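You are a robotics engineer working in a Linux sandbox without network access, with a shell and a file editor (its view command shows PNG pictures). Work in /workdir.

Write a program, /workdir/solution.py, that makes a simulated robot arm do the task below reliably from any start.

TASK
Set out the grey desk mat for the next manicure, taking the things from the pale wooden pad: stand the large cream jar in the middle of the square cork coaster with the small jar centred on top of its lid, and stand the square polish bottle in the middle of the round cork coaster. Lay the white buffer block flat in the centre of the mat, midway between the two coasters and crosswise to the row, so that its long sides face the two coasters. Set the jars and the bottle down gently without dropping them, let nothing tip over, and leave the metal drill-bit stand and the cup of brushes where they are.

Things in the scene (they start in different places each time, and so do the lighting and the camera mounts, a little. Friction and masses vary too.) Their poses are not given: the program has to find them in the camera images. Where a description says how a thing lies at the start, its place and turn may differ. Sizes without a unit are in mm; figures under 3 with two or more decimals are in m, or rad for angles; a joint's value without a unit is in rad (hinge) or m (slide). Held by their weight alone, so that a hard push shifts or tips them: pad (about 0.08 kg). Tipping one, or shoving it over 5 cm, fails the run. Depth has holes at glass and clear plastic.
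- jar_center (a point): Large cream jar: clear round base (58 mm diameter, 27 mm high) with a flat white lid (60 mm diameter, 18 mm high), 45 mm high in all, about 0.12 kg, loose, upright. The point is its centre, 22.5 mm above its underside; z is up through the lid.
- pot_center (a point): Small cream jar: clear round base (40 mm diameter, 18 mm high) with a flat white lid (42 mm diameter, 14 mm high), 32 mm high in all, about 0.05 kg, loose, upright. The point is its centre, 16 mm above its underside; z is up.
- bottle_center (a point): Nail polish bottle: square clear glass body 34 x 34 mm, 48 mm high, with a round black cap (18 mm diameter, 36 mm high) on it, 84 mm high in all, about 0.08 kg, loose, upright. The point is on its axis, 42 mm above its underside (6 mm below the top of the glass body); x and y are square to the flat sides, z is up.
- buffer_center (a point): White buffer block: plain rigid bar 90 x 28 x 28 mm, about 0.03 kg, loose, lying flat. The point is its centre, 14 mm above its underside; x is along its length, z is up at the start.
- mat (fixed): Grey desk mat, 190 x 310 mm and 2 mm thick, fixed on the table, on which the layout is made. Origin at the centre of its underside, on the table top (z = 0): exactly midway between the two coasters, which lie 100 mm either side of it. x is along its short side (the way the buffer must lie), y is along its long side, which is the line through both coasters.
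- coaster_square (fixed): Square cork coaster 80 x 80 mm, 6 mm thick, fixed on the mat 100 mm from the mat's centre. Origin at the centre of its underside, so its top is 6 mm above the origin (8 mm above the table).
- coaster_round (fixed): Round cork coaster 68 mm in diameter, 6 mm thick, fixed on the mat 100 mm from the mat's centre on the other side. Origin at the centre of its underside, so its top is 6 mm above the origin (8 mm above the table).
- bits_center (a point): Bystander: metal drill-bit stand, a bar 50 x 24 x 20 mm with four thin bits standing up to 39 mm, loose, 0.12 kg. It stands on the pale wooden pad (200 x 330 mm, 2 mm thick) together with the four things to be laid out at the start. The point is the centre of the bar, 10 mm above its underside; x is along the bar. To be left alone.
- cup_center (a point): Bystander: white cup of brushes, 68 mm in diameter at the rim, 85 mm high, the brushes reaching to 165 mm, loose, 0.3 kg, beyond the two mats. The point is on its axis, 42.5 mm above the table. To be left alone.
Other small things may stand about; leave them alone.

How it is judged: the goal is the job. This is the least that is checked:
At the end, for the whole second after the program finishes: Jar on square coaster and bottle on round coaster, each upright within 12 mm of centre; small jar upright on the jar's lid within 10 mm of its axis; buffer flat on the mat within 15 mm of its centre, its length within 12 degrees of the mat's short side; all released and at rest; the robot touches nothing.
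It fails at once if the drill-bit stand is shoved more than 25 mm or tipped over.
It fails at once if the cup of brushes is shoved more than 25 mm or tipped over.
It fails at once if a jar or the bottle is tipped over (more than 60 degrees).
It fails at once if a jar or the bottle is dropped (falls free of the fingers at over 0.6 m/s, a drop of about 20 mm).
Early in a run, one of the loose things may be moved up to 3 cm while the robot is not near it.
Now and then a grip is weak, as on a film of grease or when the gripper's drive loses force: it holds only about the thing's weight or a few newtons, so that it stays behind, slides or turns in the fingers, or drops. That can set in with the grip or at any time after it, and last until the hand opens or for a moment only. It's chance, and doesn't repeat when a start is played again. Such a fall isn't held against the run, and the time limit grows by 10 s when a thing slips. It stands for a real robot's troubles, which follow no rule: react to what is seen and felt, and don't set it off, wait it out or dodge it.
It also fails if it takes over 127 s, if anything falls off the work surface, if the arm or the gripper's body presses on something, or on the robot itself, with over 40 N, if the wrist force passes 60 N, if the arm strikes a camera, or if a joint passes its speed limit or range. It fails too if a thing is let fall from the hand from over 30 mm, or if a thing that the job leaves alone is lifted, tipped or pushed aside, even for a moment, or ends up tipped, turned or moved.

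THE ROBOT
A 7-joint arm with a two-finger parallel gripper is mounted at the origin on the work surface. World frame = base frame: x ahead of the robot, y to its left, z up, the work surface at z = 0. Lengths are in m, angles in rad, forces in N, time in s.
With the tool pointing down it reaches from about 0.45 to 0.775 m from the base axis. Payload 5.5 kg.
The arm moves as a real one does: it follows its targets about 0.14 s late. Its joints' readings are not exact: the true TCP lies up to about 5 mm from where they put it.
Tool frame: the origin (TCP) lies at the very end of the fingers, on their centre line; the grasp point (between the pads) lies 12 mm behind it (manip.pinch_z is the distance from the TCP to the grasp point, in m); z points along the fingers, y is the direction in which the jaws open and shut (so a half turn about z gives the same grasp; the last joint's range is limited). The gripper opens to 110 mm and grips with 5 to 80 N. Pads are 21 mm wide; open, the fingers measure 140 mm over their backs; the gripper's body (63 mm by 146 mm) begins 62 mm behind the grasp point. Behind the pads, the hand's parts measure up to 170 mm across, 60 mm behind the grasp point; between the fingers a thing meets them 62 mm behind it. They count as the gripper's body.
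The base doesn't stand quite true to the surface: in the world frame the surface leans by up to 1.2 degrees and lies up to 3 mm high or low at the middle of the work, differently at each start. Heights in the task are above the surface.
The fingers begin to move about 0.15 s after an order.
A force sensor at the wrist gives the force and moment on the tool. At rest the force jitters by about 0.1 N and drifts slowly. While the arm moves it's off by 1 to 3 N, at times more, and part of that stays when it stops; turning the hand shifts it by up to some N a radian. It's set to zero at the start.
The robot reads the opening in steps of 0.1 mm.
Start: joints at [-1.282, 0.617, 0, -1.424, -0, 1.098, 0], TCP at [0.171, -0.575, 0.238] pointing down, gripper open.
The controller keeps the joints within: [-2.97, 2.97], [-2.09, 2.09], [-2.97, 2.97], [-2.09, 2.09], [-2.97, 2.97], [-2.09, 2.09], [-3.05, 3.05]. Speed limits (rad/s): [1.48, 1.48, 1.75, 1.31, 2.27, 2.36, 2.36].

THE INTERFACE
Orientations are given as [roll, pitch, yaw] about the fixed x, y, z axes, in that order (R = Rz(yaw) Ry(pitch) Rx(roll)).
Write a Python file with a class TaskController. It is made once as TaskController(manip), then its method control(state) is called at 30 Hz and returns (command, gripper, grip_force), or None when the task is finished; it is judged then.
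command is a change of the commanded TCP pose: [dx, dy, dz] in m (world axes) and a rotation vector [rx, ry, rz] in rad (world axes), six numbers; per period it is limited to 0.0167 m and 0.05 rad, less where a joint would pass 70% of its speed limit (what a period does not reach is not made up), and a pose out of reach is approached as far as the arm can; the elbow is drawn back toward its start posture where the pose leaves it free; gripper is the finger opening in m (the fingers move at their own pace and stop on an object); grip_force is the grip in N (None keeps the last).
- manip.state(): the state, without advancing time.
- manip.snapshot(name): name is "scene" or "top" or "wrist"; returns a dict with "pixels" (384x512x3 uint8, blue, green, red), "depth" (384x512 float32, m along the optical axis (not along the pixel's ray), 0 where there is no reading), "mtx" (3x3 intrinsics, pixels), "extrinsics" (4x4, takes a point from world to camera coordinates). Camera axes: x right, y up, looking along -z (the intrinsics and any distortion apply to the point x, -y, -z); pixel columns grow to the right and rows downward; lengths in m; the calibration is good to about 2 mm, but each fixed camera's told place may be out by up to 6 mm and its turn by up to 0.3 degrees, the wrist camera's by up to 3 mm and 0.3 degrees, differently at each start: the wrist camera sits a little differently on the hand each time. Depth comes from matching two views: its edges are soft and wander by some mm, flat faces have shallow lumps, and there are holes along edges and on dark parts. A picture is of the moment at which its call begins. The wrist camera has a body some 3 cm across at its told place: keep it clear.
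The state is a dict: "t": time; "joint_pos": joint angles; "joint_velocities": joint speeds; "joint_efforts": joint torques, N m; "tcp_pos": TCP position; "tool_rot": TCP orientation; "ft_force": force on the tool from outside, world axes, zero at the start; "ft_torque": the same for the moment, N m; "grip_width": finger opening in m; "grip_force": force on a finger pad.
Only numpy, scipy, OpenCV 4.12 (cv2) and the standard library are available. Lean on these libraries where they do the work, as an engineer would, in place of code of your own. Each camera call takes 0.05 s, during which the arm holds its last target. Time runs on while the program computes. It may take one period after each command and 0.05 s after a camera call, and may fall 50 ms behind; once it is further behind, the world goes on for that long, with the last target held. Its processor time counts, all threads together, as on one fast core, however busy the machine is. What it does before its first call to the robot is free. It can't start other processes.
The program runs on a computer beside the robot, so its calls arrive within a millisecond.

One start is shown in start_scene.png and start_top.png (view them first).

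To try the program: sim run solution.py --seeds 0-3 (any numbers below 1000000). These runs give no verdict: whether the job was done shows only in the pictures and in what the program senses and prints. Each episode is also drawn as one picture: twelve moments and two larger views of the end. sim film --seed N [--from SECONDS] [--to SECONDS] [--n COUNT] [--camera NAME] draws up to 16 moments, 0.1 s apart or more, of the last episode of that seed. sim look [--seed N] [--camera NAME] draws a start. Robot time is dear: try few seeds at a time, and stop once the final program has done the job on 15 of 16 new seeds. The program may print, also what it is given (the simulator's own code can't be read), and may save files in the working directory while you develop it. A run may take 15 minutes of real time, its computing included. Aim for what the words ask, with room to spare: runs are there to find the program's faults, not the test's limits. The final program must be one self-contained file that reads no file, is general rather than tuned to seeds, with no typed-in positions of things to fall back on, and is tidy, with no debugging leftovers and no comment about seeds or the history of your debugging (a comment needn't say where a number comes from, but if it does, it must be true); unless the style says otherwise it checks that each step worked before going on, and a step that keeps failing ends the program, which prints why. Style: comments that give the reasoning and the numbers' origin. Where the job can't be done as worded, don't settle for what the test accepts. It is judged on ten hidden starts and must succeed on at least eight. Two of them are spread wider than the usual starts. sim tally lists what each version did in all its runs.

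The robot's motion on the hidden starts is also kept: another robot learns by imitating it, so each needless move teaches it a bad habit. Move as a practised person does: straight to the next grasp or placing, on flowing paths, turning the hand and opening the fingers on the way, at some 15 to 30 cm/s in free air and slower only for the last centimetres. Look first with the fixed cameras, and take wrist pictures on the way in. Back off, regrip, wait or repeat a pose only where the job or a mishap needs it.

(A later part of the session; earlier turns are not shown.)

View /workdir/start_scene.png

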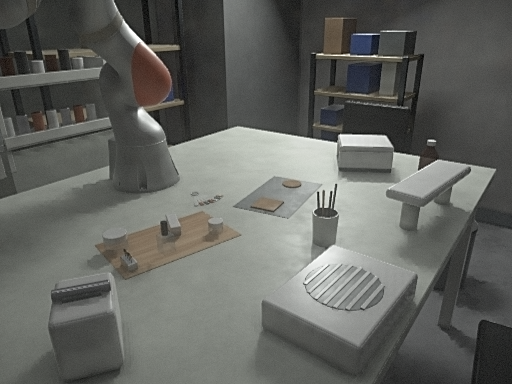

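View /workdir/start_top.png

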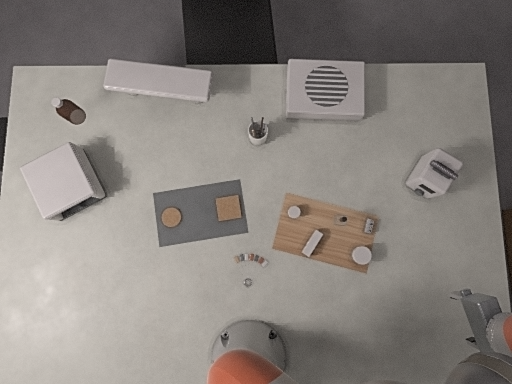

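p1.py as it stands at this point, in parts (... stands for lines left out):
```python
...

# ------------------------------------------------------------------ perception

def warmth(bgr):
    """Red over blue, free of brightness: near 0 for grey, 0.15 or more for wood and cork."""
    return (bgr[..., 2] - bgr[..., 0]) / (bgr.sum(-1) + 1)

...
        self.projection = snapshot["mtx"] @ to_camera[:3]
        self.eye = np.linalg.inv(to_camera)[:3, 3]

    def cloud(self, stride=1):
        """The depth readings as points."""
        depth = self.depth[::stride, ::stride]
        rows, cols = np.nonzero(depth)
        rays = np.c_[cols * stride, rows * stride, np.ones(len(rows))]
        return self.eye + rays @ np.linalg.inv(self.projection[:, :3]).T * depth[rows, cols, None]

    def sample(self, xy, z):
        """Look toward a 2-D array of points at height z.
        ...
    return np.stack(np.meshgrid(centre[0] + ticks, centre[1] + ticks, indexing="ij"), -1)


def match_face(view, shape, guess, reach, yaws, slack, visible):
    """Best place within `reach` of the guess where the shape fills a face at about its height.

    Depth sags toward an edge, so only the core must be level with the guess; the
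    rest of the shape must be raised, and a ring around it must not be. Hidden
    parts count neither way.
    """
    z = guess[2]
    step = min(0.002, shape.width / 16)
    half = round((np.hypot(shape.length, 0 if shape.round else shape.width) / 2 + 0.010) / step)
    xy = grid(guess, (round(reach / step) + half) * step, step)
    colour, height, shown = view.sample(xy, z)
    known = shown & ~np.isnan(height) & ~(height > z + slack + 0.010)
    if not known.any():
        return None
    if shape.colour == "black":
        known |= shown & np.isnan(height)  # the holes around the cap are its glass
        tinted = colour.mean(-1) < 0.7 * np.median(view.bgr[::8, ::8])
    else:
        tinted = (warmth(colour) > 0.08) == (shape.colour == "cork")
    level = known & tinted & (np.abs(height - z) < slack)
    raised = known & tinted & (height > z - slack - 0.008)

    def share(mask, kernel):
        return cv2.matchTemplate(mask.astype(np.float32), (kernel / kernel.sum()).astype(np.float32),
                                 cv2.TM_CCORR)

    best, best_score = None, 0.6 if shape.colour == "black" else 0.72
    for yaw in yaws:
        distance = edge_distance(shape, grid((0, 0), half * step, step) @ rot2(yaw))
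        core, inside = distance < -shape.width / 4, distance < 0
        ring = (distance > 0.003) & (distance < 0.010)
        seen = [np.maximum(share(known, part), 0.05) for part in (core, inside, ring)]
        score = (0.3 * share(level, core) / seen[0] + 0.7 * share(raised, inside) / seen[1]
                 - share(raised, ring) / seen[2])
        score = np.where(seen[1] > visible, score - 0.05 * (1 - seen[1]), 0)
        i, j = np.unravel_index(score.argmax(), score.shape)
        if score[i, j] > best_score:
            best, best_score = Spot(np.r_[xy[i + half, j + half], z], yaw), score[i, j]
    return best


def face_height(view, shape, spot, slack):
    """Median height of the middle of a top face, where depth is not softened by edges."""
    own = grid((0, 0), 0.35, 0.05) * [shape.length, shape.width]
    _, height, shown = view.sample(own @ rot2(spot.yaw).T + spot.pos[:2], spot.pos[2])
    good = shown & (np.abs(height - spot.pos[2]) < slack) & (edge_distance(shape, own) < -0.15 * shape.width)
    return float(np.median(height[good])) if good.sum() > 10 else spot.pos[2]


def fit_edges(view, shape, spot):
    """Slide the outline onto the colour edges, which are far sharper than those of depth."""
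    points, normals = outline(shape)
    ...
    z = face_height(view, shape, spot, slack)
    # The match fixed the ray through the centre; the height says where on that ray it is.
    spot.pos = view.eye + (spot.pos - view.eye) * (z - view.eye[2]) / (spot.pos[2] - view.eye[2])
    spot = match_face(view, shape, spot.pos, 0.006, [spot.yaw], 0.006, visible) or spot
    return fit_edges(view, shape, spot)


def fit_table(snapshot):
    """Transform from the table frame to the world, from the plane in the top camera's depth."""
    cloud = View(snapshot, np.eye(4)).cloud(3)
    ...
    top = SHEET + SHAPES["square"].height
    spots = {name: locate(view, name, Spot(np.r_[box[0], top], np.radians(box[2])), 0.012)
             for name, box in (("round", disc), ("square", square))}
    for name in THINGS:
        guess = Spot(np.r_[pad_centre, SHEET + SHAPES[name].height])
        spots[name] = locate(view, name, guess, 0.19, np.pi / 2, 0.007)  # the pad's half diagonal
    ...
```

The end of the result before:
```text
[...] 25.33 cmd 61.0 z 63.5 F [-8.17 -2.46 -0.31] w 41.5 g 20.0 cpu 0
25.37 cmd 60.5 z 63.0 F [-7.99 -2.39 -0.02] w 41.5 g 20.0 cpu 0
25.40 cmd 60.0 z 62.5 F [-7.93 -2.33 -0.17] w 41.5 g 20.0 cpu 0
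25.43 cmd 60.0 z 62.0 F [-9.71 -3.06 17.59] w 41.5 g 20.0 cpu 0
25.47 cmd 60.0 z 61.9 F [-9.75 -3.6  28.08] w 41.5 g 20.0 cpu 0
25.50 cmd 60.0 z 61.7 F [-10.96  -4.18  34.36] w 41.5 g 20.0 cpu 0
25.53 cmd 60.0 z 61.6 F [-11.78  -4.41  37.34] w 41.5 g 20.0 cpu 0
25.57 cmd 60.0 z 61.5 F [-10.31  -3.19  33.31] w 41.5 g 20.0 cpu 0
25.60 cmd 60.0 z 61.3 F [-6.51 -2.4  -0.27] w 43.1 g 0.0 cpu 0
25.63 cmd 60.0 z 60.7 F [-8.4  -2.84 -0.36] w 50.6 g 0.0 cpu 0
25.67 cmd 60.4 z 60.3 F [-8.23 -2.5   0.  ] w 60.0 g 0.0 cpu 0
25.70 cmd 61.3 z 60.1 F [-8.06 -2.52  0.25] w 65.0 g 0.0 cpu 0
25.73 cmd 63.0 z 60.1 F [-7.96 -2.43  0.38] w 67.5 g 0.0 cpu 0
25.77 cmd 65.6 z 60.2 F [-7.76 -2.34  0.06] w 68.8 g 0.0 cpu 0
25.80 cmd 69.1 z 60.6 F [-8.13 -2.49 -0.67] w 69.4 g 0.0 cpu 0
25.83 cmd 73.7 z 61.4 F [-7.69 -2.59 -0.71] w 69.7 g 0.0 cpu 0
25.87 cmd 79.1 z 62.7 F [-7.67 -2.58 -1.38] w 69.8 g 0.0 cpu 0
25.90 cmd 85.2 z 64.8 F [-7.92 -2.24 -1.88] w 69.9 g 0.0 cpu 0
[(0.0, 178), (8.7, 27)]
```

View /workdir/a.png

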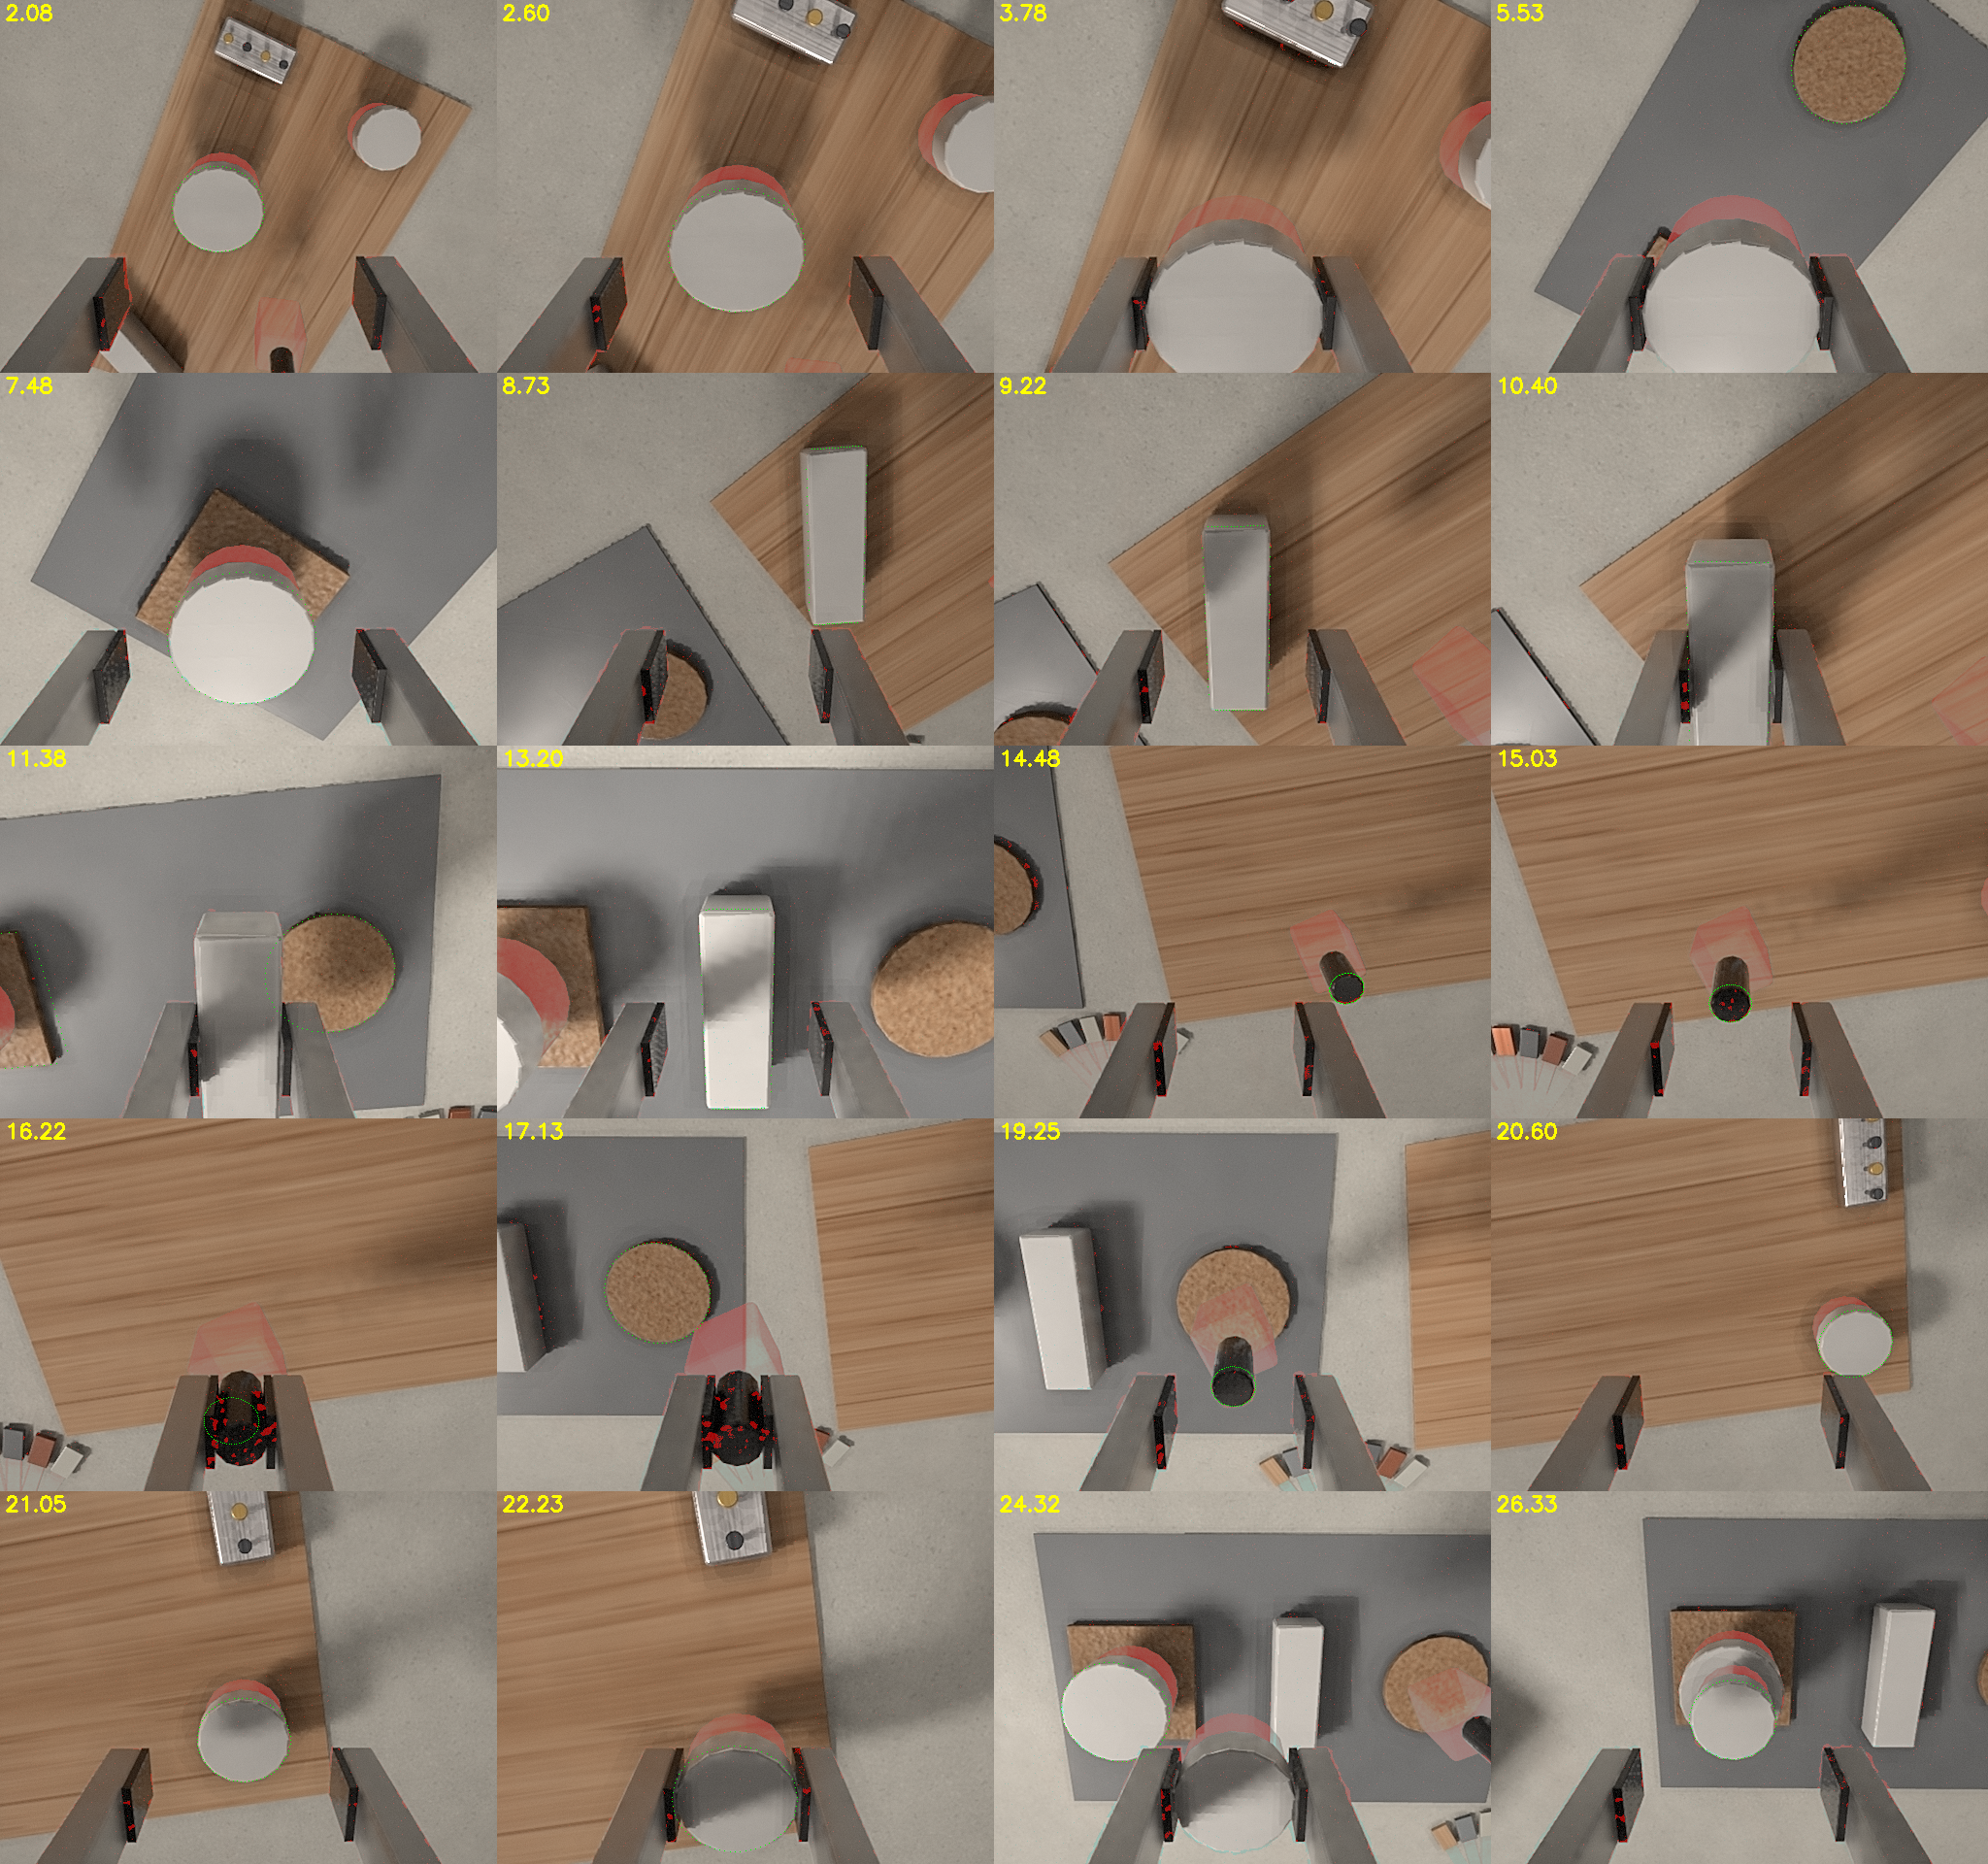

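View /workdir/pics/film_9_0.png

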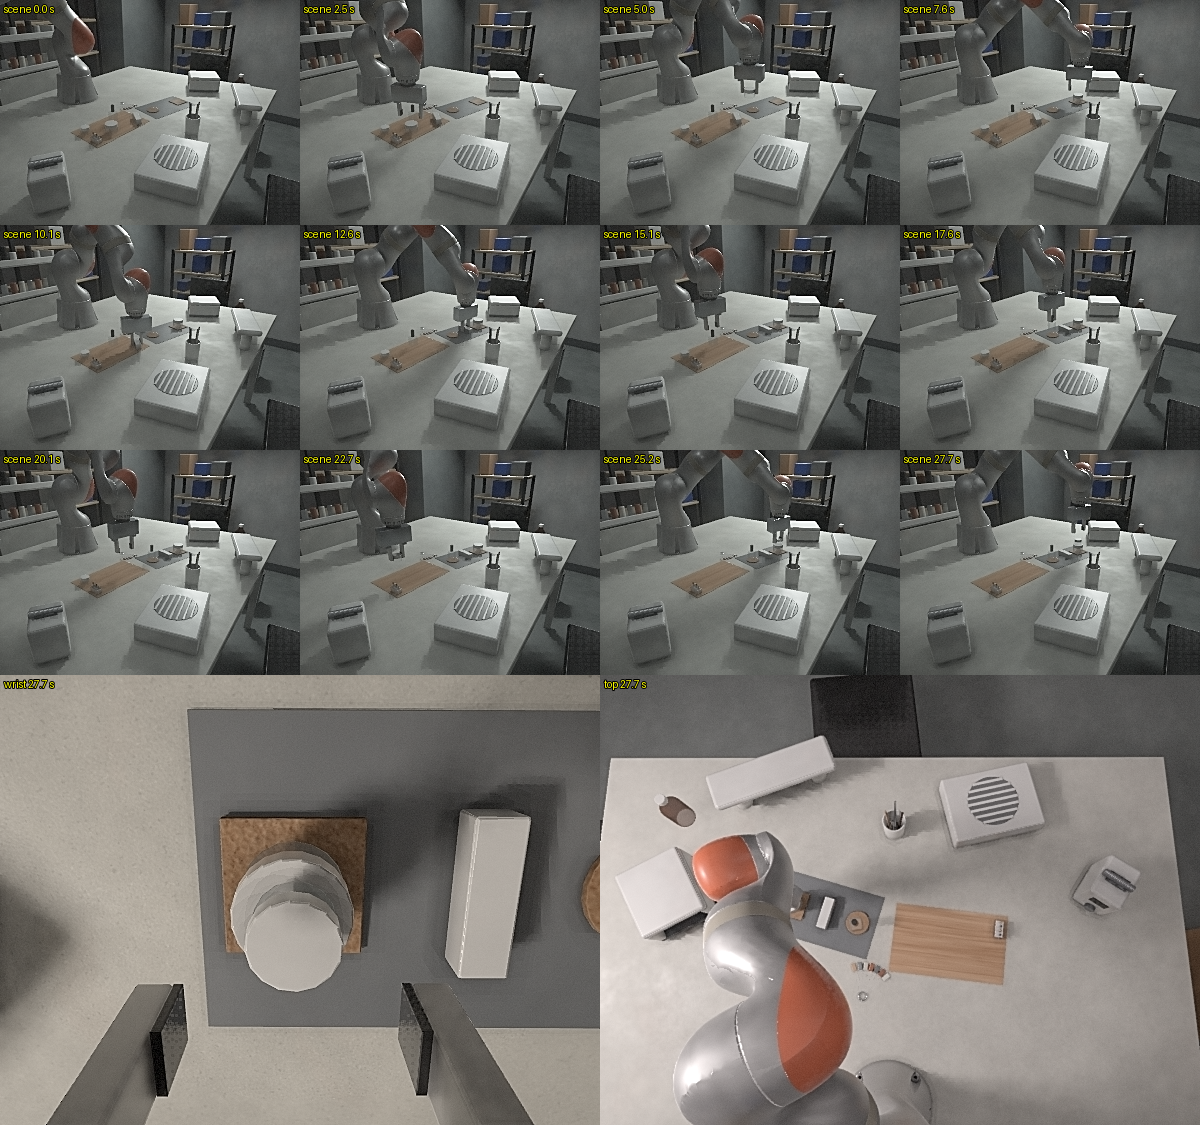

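```bash
cd /workdir; python3 - <<'E'
s=open('p1.py').read()
a=s.index("def match_face");b=s.index("def face_height")
s=s[:a]+'''def match_face(view, shape, guess, reach, yaws, slack, visible):
    """Best place within `reach` of the guess where the shape fills a face at about its height.

    Depth sags toward an edge, so only the core must be level with the guess; the
    rest of the shape must be raised, and a ring around it must not be. Hidden
    parts count neither way, but the share `visible` of the shape must be in view.
    """
    z = guess[2]
    step = min(0.002, shape.width / 16)
    half = round((np.hypot(shape.length, 0 if shape.round else shape.width) / 2 + 0.010) / step)
    xy = grid(guess, (round(reach / step) + half) * step, step)
    colour, height, shown = view.sample(xy, z)
    known = shown & ~np.isnan(height) & ~(height > z + slack + 0.010)
    if shape.colour == "black":
        known |= shown & np.isnan(height)  # the holes around the cap are its glass
        tinted = colour.mean(-1) < 0.7 * np.median(view.bgr[::8, ::8])
    elif shape.colour == "cork":
        tinted = warmth(colour) > WARM
    else:
        tinted = known  # the height alone sets the white things apart
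    level = known & tinted & (np.abs(height - z) < slack)
    raised = known & tinted & (height > z - slack - 0.008)
    if not level.any():
        return None

    def share(mask, kernel):
        return cv2.matchTemplate(mask.astype(np.float32), (kernel / kernel.sum()).astype(np.float32),
                                 cv2.TM_CCORR)

    # From the top camera a true match scores 0.9 (the tiny cap 0.75), a wrong thing under 0.7 (0.4).
    best, best_score = None, 0.6 if shape.colour == "black" else 0.72
    blur = 0.0 if shape.colour == "cork" else 0.003
    centres = xy[half:-half, half:-half]
    stray = np.linalg.norm(centres - guess[:2], axis=-1) / reach  # settles ties in favour of the guess
    for yaw in yaws:
        distance = edge_distance(shape, grid((0, 0), half * step, step) @ rot2(yaw))
        core, inside = distance < -shape.width / 4, distance < 0
        ring = (distance > blur) & (distance < 0.010)
        seen = [np.maximum(share(known, part), 0.05) for part in (core, inside, ring)]
        score = (0.3 * share(level, core) / seen[0] + 0.7 * share(raised, inside) / seen[1]
                 - share(raised, ring) / seen[2] - 0.01 * stray)
        score[seen[1] < 0.3] = 0
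        at = np.unravel_index(score.argmax(), score.shape)
        if score[at] > best_score:
            # Judged only now, lest the outline be drawn off a half-hidden thing into the open.
            best = Spot(np.r_[centres[at], z], yaw) if seen[1][at] > visible else None
            best_score = score[at]
    return best


'''+s[b:]
s=s.replace('''def warmth(bgr):
    """Red over blue, free of brightness: near 0 for grey, 0.15 or more for wood and cork."""''','''WARM = 0.09


def warmth(bgr):
    """Red over blue, free of brightness: under 0.06 for the greys, 0.13 or more for wood and cork."""''').replace("> 0.08)","> WARM)")
s=s.replace('''        depth = self.depth[::stride, ::stride]
''','''        depth = self.depth
        if flat_only:  # a soft edge is a curtain of false points between near and far
            depth = depth * (cv2.morphologyEx(depth, cv2.MORPH_GRADIENT, np.ones((5, 5))) < 0.008)
        depth = depth[::stride, ::stride]
''').replace("def cloud(self, stride=1):","def cloud(self, stride=1, flat_only=False):")
s=s.replace("[spot.yaw], 0.006, visible)","[spot.yaw], 0.006, 0)")
s=s.replace('''def fit_table''','''def top_in_hand(view, shape, hand):
    """Height above the TCP of the top of the thing between the fingers; None if it does not show."""
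    cloud = view.cloud(2) - hand[:3]
    own = np.abs(cloud[:, :2] @ rot2(hand[3]))
    # A small patch about the tool's axis: it is clear of the pads, and a tilt does not change its height.
    heights = cloud[(own < 0.3 * shape.width).all(1) & (cloud[:, 2] > -0.005), 2]
    return float(np.median(heights)) if len(heights) > 10 else None


def fit_table''')
open('p1.py','w').write(s)

s=open('p2.py').read()
s=s.replace('''def find_obstacles(view, spots):''','''def without_things(cloud, spots):
    """The points that belong to none of the four things."""
    for name in THINGS:
        own = (cloud[:, :2] - spots[name].pos[:2]) @ rot2(spots[name].yaw)
        blur = 0.028 if name == "bottle" else 0.014  # soft depth edges, and the glass under the cap
        cloud = cloud[edge_distance(SHAPES[name], own) > blur]
    return cloud


def find_obstacles(view, spots):''')
a=s.index("    for name in THINGS:",s.index("def find_obstacles"));b=s.index("    tops = np.zeros")
s=s[:a]+"    cloud = without_things(cloud, spots)\n"+s[b:]
a=s.index("# -------------------------------------------------------------------- the task")
s=s[:a].replace("TOUCH_SPEED = 0.015","TOUCH_SPEED = 0.015").replace("LAG = 0.14           # of the arm behind its targets\n","")+'''# -------------------------------------------------------------------- the task

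# How far the fingertips go below a thing's top. The pads then cover the lid, the cap
# or the upper buffer, and the tips stay 7 mm or more above the support or the glass.
GRASP_DEPTH = {"jar": 0.026, "pot": 0.022, "bottle": 0.029, "buffer": 0.020}
CARRY_GRIP = 15.0     # two pads at a friction of 0.5 hold over ten times the large jar's weight
LANDING_GRIP = 6.0    # the arm is stiff, so what limits the push on landing is the pads' friction
JAW_ROOM = 0.028      # the opening beyond a thing's width ...
TIGHT_JAW_ROOM = 0.012  # ... and where a neighbour stands close
HOVER = 0.020         # the last stretch before a grasp or placing begins this far clear
TOUCH_FORCE = 2.0     # at touching speed the force reading wanders by under 1 N
MOVED = 0.045         # search radius: a thing may be moved 30 mm, and the cameras disagree by some 10 mm
# A placing is done again if it is further off than this: two thirds of what the task allows.
TOLERANCE = {"jar": 0.008, "pot": 0.0065, "bottle": 0.008, "buffer": 0.010}
TURN_TOLERANCE = np.radians(8)
ATTEMPTS = 4


class Mishap(Exception):
    """A thing is not where it should be, in the fingers or under them, and has to be looked for."""


class TaskController:
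    """Runs the job as a generator that yields one command per period."""

    def __init__(self, manip):
        self.manip = manip
        self.steps = self.run()
        self.state = None
        self.opening, self.grip = 0.110, CARRY_GRIP
        self.held = None       # the thing in the fingers
        self.released = None   # the thing just let go, which the fingers still flank
        self.aligned = False   # whether the top camera's places have been tied to the wrist camera's
        self.floor = 0.0       # the table's height as the wrist camera has it

    def control(self, state):
        self.state = state
        try:
            return next(self.steps, None)
        except Failure as failure:
            print(f"Stopped at {state['t']:.1f} s: {failure}.")
            return None

    def note(self, *a): pass  #DEV

    # -- moving

    def hand(self, state=None):
        """The measured hand pose."""
        state = state or self.state
        tilt = self.table[:3, :3]
        x_axis = tilt.T @ Rotation.from_euler("xyz", state["tool_rot"]).as_matrix()[:, 0]
        pose = np.r_[tilt.T @ (state["tcp_pos"] - self.table[:3, 3]), np.arctan2(x_axis[1], x_axis[0])]
        pose[3] += wrist_turn(pose) - wrap(wrist_turn(pose))  # count whole turns as the last joint does
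        return pose

    def start_from_rest(self):
        """Commands are increments, so their sum is tied to the measured pose while the arm is still."""
        self.sent_position = np.array(self.state["tcp_pos"])
        self.sent_rotation = Rotation.from_euler("xyz", self.state["tool_rot"])
        self.path = Path(self.hand())

    def step(self, rate=1.0):
        """Command one period along the path, and notice if the fingers have closed on nothing."""
        self.path.advance(rate)
        pose = self.path.pose
        position = (self.table @ np.r_[pose[:3], 1])[:3]
        rotation = Rotation.from_matrix(self.table[:3, :3]) * tool_rotation(pose)
        move = position - self.sent_position
        turn = (rotation * self.sent_rotation.inv()).as_rotvec()
        turn *= min(1.0, 0.049 / max(np.linalg.norm(turn), 1e-9))  # the limit is 0.05 rad a period
        self.sent_position, self.sent_rotation = position, Rotation.from_rotvec(turn) * self.sent_rotation
        yield np.r_[move, turn], self.opening, self.grip
        if self.held and self.state["grip_width"] < SHAPES[self.held].width - 0.006:
            raise Mishap(f"the {self.held} slipped out of the fingers")

    def follow(self, time_left=0.0):
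        """Move on until only `time_left` of the path remains."""
        while self.path.time_left > time_left:
            yield from self.step()

    def follow_until(self, condition, timeout):
        """Move on until the condition holds; says whether it did."""
        deadline = self.state["t"] + timeout
        while not condition():
            if self.state["t"] > deadline:
                return False
            yield from self.step()
        return True

    def brake(self):
        """Give up the path, slowing down along it."""
        for rate in np.linspace(1, 0, 8)[1:-1]:
            if self.path.strokes:
                yield from self.step(rate)
        self.path.cut()

    def come_to_rest(self):
        yield from self.follow()
        yield from self.follow_until(lambda: False, 0.4)  # about three times the arm's lag
        self.start_from_rest()

    def steer(self, goal):
        """Blend a sideways correction into the motion; run on until the way down may begin."""
        delta = (goal - self.path.goal) * [1, 1, 0, 1]
        self.path.add(Stroke(delta, 0.15, ramp=0.2))
        large = np.hypot(*delta[:2]) + 0.05 * abs(delta[3]) > 0.012  # about the room beside each finger
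        yield from self.follow(0.2 if large else RAMP)

    # -- seeing

    def look(self, camera="wrist"):
        """A picture, and the hand's pose at that moment."""
        hand = self.hand(self.manip.state())
        return View(self.manip.snapshot(camera), self.table), hand

    def update(self, view, name, reach, visible=0.6):
        """Take a thing's place from the picture if it shows there; says whether it did."""
        turn = 0.3 if name == "buffer" else 0.0
        spot = locate(view, name, self.spots[name], reach, turn, visible=visible)
        self.note("see", name, self.spots[name], spot)  #DEV
        if spot:
            self.spots[name] = spot
        return spot is not None

    def update_things(self, view, names):
        """Update those of the named things that the picture shows, and return their names.

        The first picture also carries over, to all that it does not show, the
        offset between the top camera and the hand.
        """
        if not self.aligned:
            heights = view.cloud(8)[:, 2]
            self.floor = np.median(heights[np.abs(heights) < 0.02]) - SHEET / 2  # part table, part pad
            self.obstacles[:, 2] += self.floor
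            for spot in self.spots.values():
                spot.pos[2] += self.floor
        before = {name: self.spots[name].pos for name in names}
        seen = [name for name in names if self.update(view, name, MOVED)]
        if not self.aligned:
            self.aligned = True
            shifts = [(self.spots[name].pos - before[name])[:2] for name in seen]
            shifts = [shift for shift in shifts if np.hypot(*shift) < 0.016]  # more means it was moved
            if shifts:
                self.obstacles[:, :2] += np.median(shifts, axis=0)
                for name in self.spots.keys() - set(seen):
                    self.spots[name].pos[:2] += np.median(shifts, axis=0)
        return seen

    def update_coasters(self, view, visible=0.5):
        before = {name: self.spots[name].pos for name in ("square", "round")}
        seen = [name for name in before if self.update(view, name, 0.025, visible)]
        if len(seen) == 1:  # they are fixed to one mat, so the other one is off by as much
            other = "round" if seen == ["square"] else "square"
            self.spots[other].pos = before[other] + self.spots[seen[0]].pos - before[seen[0]]
        return bool(seen)

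    def sag(self, view, hand):
        """How far the held thing has slid down the pads."""
        top = top_in_hand(view, SHAPES[self.held], hand)
        self.note("top", self.held, top, GRASP_DEPTH[self.held])  #DEV
        return 0.0 if top is None else max(0.0, GRASP_DEPTH[self.held] - top)

    # -- planning

    def columns(self, without=()):
        return np.vstack([self.obstacles] + [thing_columns(name, self.spots[name])
                                             for name in THINGS if name not in without])

    def target(self, name):
        """Where a thing's top face is to end up."""
        square, disc = self.spots["square"].pos, self.spots["round"].pos
        support = {"jar": square, "bottle": disc, "pot": self.spots["jar"].pos,
                   "buffer": (square + disc) / 2 - [0, 0, SHAPES["square"].height]}[name]
        row = square - disc
        return Spot(support + [0, 0, SHAPES[name].height], np.arctan2(row[1], row[0]) + np.pi / 2)

    def in_place(self, name):
        spot, target = self.spots[name], self.target(name)
        self.note("place error", name, spot.pos - target.pos, np.degrees(wrap(spot.yaw - target.yaw, np.pi)) * (name == "buffer"))  #DEV
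        return (apart(spot.pos, target.pos) < TOLERANCE[name] and abs(spot.pos[2] - target.pos[2]) < 0.005
                and (SHAPES[name].round or abs(wrap(spot.yaw - target.yaw, np.pi)) < TURN_TOLERANCE))

    def hand_for(self, name, spot, columns):
        """The pose and opening for a thing at `spot` that take least turning and leave room all round."""
        shape, now = SHAPES[name], self.path.goal[3]
        point = spot.pos - [0, 0, GRASP_DEPTH[name]]
        if shape.round:
            yaws = now + np.radians(np.arange(-180, 181, 10))
        else:
            yaws = now + wrap(spot.yaw - now, np.pi) + np.pi * np.arange(-1, 2)
        poses = [np.r_[point, yaw] for yaw in yaws if abs(wrist_turn(np.r_[point, yaw])) < 2.8]
        columns = nearby(columns, point)
        for opening in shape.width + np.array([JAW_ROOM, TIGHT_JAW_ROOM]):
            room = np.array([clearance(pose, hand_boxes(opening), columns) for pose in poses])
            # Each mm short of 20 mm of room is worth 0.05 rad of turning, and far more under 8 mm.
            cost = (np.abs(np.array(poses)[:, 3] - now)
                    + 50 * np.maximum(0, 0.020 - room) + 1000 * np.maximum(0, 0.008 - room))
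            best = cost.argmin()
            if room[best] > 0.006:
                break
        self.note("room", name, room[best], opening, poses[best][3] - now)  #DEV
        if room[best] <= 0:
            raise Failure(f"there is no room for the hand around the {name}")
        return poses[best], opening

    def hand_to_place(self, name):
        return self.hand_for(name, self.target(name), self.columns([name, "jar"] if name == "pot" else [name]))

    def plan_order(self):
        """The shortest round that keeps three rules.

        The small jar goes last, as the stack would be in the way of the gripper's body.
        The bottle is that tall too: it follows the buffer, unless it hems the buffer in.
        The large jar does not go first, as it hides its coaster from the wrist camera.
        """
        buffer = self.spots["buffer"]
        grasp = np.r_[buffer.pos - [0, 0, GRASP_DEPTH["buffer"]], buffer.yaw]
        hemmed_in = clearance(grasp, hand_boxes(SHAPES["buffer"].width + JAW_ROOM),
                              thing_columns("bottle", self.spots["bottle"])) < 0.015
        first, other = ("bottle", "buffer") if hemmed_in else ("buffer", "bottle")

        def length(order):
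            stops = []
            for name in order:
                stops += [self.spots[name].pos, self.target("jar" if name == "pot" else name).pos]
            return sum(map(apart, stops, stops[1:]))

        return min([first, other, "jar", "pot"], [first, "jar", other, "pot"], key=length)

    # -- the steps

    def set_off_for(self, name):
        """Start toward the point above a thing; returns the opening for it."""
        pose, opening = self.hand_for(name, self.spots[name], self.columns([name]))
        lift_out = GRASP_DEPTH[self.released] + 0.010 if self.released else 0.0
        self.path.travel(pose + vertical(GRASP_DEPTH[name] + HOVER), hand_boxes(0.090), self.columns(), lift_out)
        return opening

    def check_placing(self):
        """On the way up, see whether the thing just let go stands where it should."""
        name, self.released = self.released, None
        yield from self.follow_until(lambda: self.hand()[2] > self.spots[name].pos[2] + 0.003, 1.5)
        view, _ = self.look()
        self.update_coasters(view)
        if not self.update(view, name, 0.020, visible=0.4):
            raise Mishap(f"the {name} is not where it was let go")
        return self.in_place(name)

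    def pick(self, name, waiting):
        """Finish the approach with a look at the thing and its neighbours, and close on it."""
        for time_left in (0.45, 0.0):  # the second look, from straight above, only if the first fails
            yield from self.follow(time_left)
            view, hand = self.look()
            if name in self.update_things(view, waiting):
                break
        else:
            raise Mishap(f"the {name} is not where it was seen")
        # Whatever else stands there now counts too, in case it has been moved.
        cloud = view.cloud(6, flat_only=True)
        cloud = cloud[(cloud[:, 2] > self.floor + 0.014) & (cloud[:, 2] < hand[2] - 0.012)]
        columns = np.vstack([self.columns([name] + (["jar"] if self.stacked(name) else [])),
                             without_things(cloud, self.spots)])
        goal, self.opening = self.hand_for(name, self.spots[name], columns)
        yield from self.steer(goal)
        self.path.add(Stroke(vertical(goal[2] - self.path.goal[2]), CLOSE_IN_SPEED))
        yield from self.follow(0.1)  # the fingers start late enough for the arm to have arrived
        self.opening, self.grip = 0.0, CARRY_GRIP
        width = SHAPES[name].width
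        yield from self.follow_until(lambda: self.state["grip_force"] > CARRY_GRIP / 2
                                     or self.state["grip_width"] < width - 0.004, 0.8)
        self.note("gripped", self.state["grip_width"], self.state["grip_force"], self.hand() - self.path.goal)  #DEV
        if abs(self.state["grip_width"] - width) > 0.004:
            raise Mishap(f"the fingers did not close on the {name}")
        self.held = name

    def stacked(self, name):
        return name == "pot" and apart(self.spots["pot"].pos, self.spots["jar"].pos) < SHAPES["jar"].width / 2

    def carry(self, name):
        """Take the held thing to its place and stand it there."""
        taken_at, opening = self.path.goal, SHAPES[name].width + TIGHT_JAW_ROOM
        goal, _ = self.hand_to_place(name)
        self.path.travel(goal + vertical(HOVER), hand_boxes(SHAPES[name].width, name), self.columns([name]), 0.025)
        yield from self.follow_until(lambda: self.hand()[2] > taken_at[2] + 0.012, 1.0)
        sag = self.sag(*self.look())
        if sag > 0.004:  # sliding already, it would not last the trip
            yield from self.brake()
            self.path.add(Stroke((taken_at - self.path.goal) * [1, 1, 0, 1], TRAVEL_SPEED, ramp=0.2))
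            yield from self.set_down(taken_at[2] + sag, opening)
            raise Mishap(f"the {name} slid in the fingers and was put back")
        yield from self.follow(0.45)
        view, hand = self.look()
        sag = self.sag(view, hand)
        # A support hidden by the load keeps its place from earlier pictures; the placing is checked anyway.
        if name == "pot":
            self.update(view, "jar", 0.015)
        else:
            self.update_coasters(view)
        goal, opening = self.hand_to_place(name)
        yield from self.steer(goal)
        self.spots[name] = self.target(name)
        yield from self.set_down(goal[2] + sag, opening)

    def set_down(self, z, opening):
        """Lower the held thing until it is felt to land, expected at TCP height z, and let go."""
        self.path.add(Stroke(vertical(z + 0.003 - self.path.goal[2]), CLOSE_IN_SPEED))
        yield from self.follow(0.25)
        # The cameras give that height to about 2 mm. A weak grip may yield before any
        # landing is felt, so the hand goes no further than 4 mm beyond it.
        self.path.add(Stroke(vertical(-0.007), TOUCH_SPEED, ramp=0.2))
        yield from self.follow_until(lambda: self.hand()[2] < z + 0.007, 1.0)
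        self.grip = LANDING_GRIP
        forces = []
        while self.path.time_left > 0:
            forces.append(self.state["ft_force"][2])
            if forces[-1] - np.median(forces) > TOUCH_FORCE:
                self.path.cut()
            else:
                yield from self.step()
        self.note("touch", forces[-1] - np.median(forces), self.hand()[2] - z, self.path.goal[2] - z)  #DEV
        name, self.held, self.opening = self.held, None, opening
        self.released = name
        if not (yield from self.follow_until(lambda: self.state["grip_width"] > SHAPES[name].width + 0.001, 1.5)):
            raise Failure("the fingers do not open")

    def find_again(self, name):
        """After a mishap: stop, open, and look for the thing, from higher up only if need be."""
        lost_at = self.hand()
        self.held = self.released = None
        self.opening = max(self.state["grip_width"], SHAPES[name].width + TIGHT_JAW_ROOM)
        yield from self.brake()
        # The thing may still be between the fingers: rise until they are clear of it.
        lowest = max(self.spots[name].pos[2], self.floor + 0.008 + SHAPES[name].height) + HOVER
        for z in (lowest, 0.20, 0.32):
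            self.path.add(Stroke(vertical(max(0.0, z - self.path.goal[2])), RISE_SPEED))
            if z > lowest:
                self.path.add(Stroke((lost_at - self.path.goal) * [1, 1, 0, 0], TRAVEL_SPEED, start=RAMP))
            yield from self.come_to_rest()
            for camera in ("wrist", "top"):
                view, _ = self.look(camera)
                spot = self.search(view, name, lost_at, self.floor if camera == "wrist" else 0.0)
                self.note("search", name, camera, spot)  #DEV
                if spot:
                    self.spots[name] = spot
                    return
        raise Failure(f"the {name} is nowhere to be seen standing; it may have fallen over")

    def search(self, view, name, near, floor):
        """Look for a thing within 0.2 m, on the table, a sheet or a coaster; the small jar on the large too."""
        supports = [(near, floor + 0.004, 0.2)]
        if name == "pot":
            jar = self.spots["jar"].pos
            supports.insert(0, (jar, jar[2] - self.floor + floor, 0.03))
        for centre, z, reach in supports:
            spot = locate(view, name, Spot(np.r_[centre[:2], z + SHAPES[name].height]), reach, np.pi / 2, 0.008)
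            if spot:
                spot.pos[2] += self.floor - floor
                if all(np.linalg.norm(spot.pos - self.spots[other].pos) > 0.028 for other in THINGS if other != name):
                    return spot
        return None

    def run(self):
        snapshot = self.manip.snapshot("top")
        self.table = fit_table(snapshot)
        view = View(snapshot, self.table)
        self.spots = find_layout(view)
        self.obstacles = find_obstacles(view, self.spots)
        self.start_from_rest()
        waiting = self.plan_order()
        attempts = dict.fromkeys(THINGS, 0)
        while waiting or self.released:
            # The check of one placing is made on the way to the next thing.
            if waiting:
                opening = self.set_off_for(waiting[0])
            else:
                self.path.add(Stroke(vertical(GRASP_DEPTH[self.released] + 0.045), RISE_SPEED))
            name = self.released or waiting[0]
            try:
                if self.released and not (yield from self.check_placing()):
                    print(f"The {name} is off its mark.")
                    waiting.insert(0, name)
                    yield from self.brake()
                elif waiting:
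                    name, self.opening = waiting[0], opening
                    attempts[name] += 1
                    if attempts[name] > ATTEMPTS:
                        yield from self.brake()
                        raise Failure(f"the {name} is not in place after {ATTEMPTS} attempts")
                    yield from self.pick(name, waiting)
                    yield from self.carry(name)
                    waiting.pop(0)
            except Mishap as mishap:
                print(f"At {self.state['t']:.1f} s {mishap}.")
                yield from self.find_again(name)
                waiting = [other for other in waiting if other != name]
                if not self.in_place(name):
                    waiting.insert(0, name)
        yield from self.follow()
        print("All four things are in place.")
'''
open('p2.py','w').write(s)
E
cat > mk.sh <<'E'
cat p1.py p2.py wrap.py > dev.py
cat p1.py p2.py | grep -v '#DEV' | cat -s | python3 -c "
import sys,re
s=sys.stdin.read()
s=re.sub(r'\n\n(?=(class |def |@dataclass|# -----))',lambda m:'\n\n\n',s)
s=re.sub(r'(?m)^((?: {4,}.*|\s+\S.*))\n\n(?=[A-Z#])',r'\1\n\n\n',s)
print(re.sub(r'\n{4,}','\n\n\n',s),end='')" > solution.py
E
sh mk.sh; python3 t2.py >/dev/null 2>&1; python3 t1.py | cut -c1-250; python3 -c "
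from lg import *
L=load(last());T=[x for x in L if x[0]=='table'][0][1]
for i,x in enumerate(L):
  if x[0]=='snap' and x[1]=='wrist':
    v=View(x[3],T);print(round(x[2],2),np.percentile(warmth(v.bgr),[10,50,90]).round(2))
    for y in L[i+1:i+5]:
      if y[0]=='tick':break
      if y[0]=='note' and y[2][0]=='hand':
        g=y[2][2];d={'jar':.024,'pot':.021,'bottle':.027,'buffer':.02}[y[2][1]];print('   top',y[2][1],top_in_hand(v,SHAPES[y[2][1]],np.r_[g.pos-[0,0,d],g.yaw])-d)
      elif y[0]=='note' and y[2][0]=='see':print('   ',y[2][1],dev._f(y[2][3]),dev._f(locate(v,y[2][1],y[2][2],.03,.3*(y[2][1]=='buffer'),visible=.3)))
"
```

```text
0.33 {'round': [532.0, -390.0, 5.0], 'square': [521.0, -191.0, 6.0], 'jar': [437.0, 191.0, 47.0], 'pot': [596.0, 385.0, 35.0], 'bottle': [485.0, 339.0, 84.0], 'buffer': [549.0, 231.0, 31.0]} 0.19982528855224008
0.15 {'round': [545.0, 406.0, 8.0], 'square': [495.0, 211.0, 8.0], 'jar': [486.0, -163.0, 47.0], 'pot': [567.0, -92.0, 33.0], 'bottle': [474.0, -325.0, 81.0], 'buffer': [566.0, -241.0, 31.0]} 0.20089351979721964
0.15 {'round': [597.0, -39.0, 7.0], 'square': [651.0, -233.0, 7.0], 'jar': [427.0, 57.0, 48.0], 'pot': [530.0, 301.0, 35.0], 'bottle': [434.0, 223.0, 81.0], 'buffer': [517.0, 141.0, 28.0]} 0.20094401592102076
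0.15 {'round': [508.0, 90.0, 8.0], 'square': [566.0, 281.0, 9.0], 'jar': [481.0, -218.0, 47.0], 'pot': [387.0, -292.0, 33.0], 'bottle': [406.0, -122.0, 85.0], 'buffer': [509.0, -60.0, 29.0]} 0.19977485405916542
0.15 {'round': [475.0, -415.0, 6.0], 'square': [502.0, -217.0, 7.0], 'jar': [496.0, 420.0, 47.0], 'pot': [390.0, 190.0, 32.0], 'bottle': [411.0, 340.0, 84.0], 'buffer': [484.0, 265.0, 29.0]} 0.20001694390475783
0.15 {'round': [541.0, -344.0, 7.0], 'square': [574.0, -148.0, 9.0], 'jar': [469.0, 40.0, 44.0], 'pot': [476.0, 197.0, 32.0], 'bottle': [554.0, 113.0, 82.0], 'buffer': [572.0, 270.0, 29.0]} 0.19934402131698967
0.15 {'round': [462.0, 290.0, 10.0], 'square': [448.0, 91.0, 9.0], 'jar': [611.0, -42.0, 46.0], 'pot': [532.0, -139.0, 33.0], 'bottle': [622.0, -208.0, 83.0], 'buffer': [540.0, -287.0, 29.0]} 0.1996048798384242
0.15 {'round': [471.0, 377.0, 8.0], 'square': [420.0, 184.0, 9.0], 'jar': [578.0, -62.0, 46.0], 'pot': [566.0, -227.0, 34.0], 'bottle': [671.0, 7.0, 83.0], 'buffer': [666.0, -150.0, 30.0]} 0.20001806172130546
2.08 [0.04 0.04 0.19]
    jar [471.3, -222.0, 45.7]@0 [471.3, -222.0, 45.6]@0
2.6 [0.03 0.15 0.2 ]
3.78 [0.03 0.13 0.2 ]
   top jar 0.000503902009459746
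5.53 [0.01 0.03 0.04]
   top jar 0.0004683541435015412
    square None None
    round [500.9, 84.3, 6.9]@90 [500.9, 84.3, 6.9]@90
7.48 [0.01 0.02 0.04]
    jar [557.5, 274.7, 51.5]@0 [557.5, 274.8, 51.5]@-0
8.73 [0.02 0.04 0.19]
    buffer [501.8, -64.8, 29.0]@-42 [501.8, -64.8, 29.0]@-42
9.22 [0.03 0.08 0.2 ]
10.4 [0.03 0.06 0.2 ]
   top buffer 0.0001889532448750425
11.38 [0.01 0.03 0.05]
   top buffer 0.0001455559030842761
    square [554.8, 265.6, 6.5]@74 [554.7, 265.3, 6.5]@74
    round [500.7, 84.2, 6.9]@90 [500.7, 84.2, 6.9]@90
13.2 [0.01 0.02 0.16]
    buffer [528.5, 174.1, 28.8]@164 [528.5, 174.1, 28.8]@164
14.48 [0.04 0.12 0.19]
    bottle [398.2, -127.3, 84.4]@-0 [398.2, -127.3, 84.4]@-0
15.03 [0.04 0.17 0.2 ]
16.22 [0.04 0.17 0.2 ]
   top bottle 0.0009622504682617987
17.13 [0.01 0.04 0.19]
   top bottle 0.0009994534166949919
    square None None
    round [499.3, 84.4, 6.5]@90 [499.3, 84.4, 6.5]@90
19.25 [0.01 0.04 0.17]
    bottle [493.6, 83.8, 90.7]@0 [493.6, 83.8, 90.7]@0
20.6 [0.04 0.16 0.19]
    pot [378.6, -296.0, 33.0]@0 [378.6, -296.1, 32.9]@0
21.05 [0.04 0.1  0.19]
22.23 [0.04 0.13 0.19]
   top pot 0.0005021831694227569
24.32 [0.01 0.03 0.05]
   top pot 0.00042587801760221936
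    jar [557.3, 273.7, 51.0]@-0 [557.3, 273.7, 51.0]@-0
26.33 [0.01 0.04 0.04]
    pot [557.6, 273.2, 83.3]@-0 [557.6, 273.2, 83.3]@-0
```

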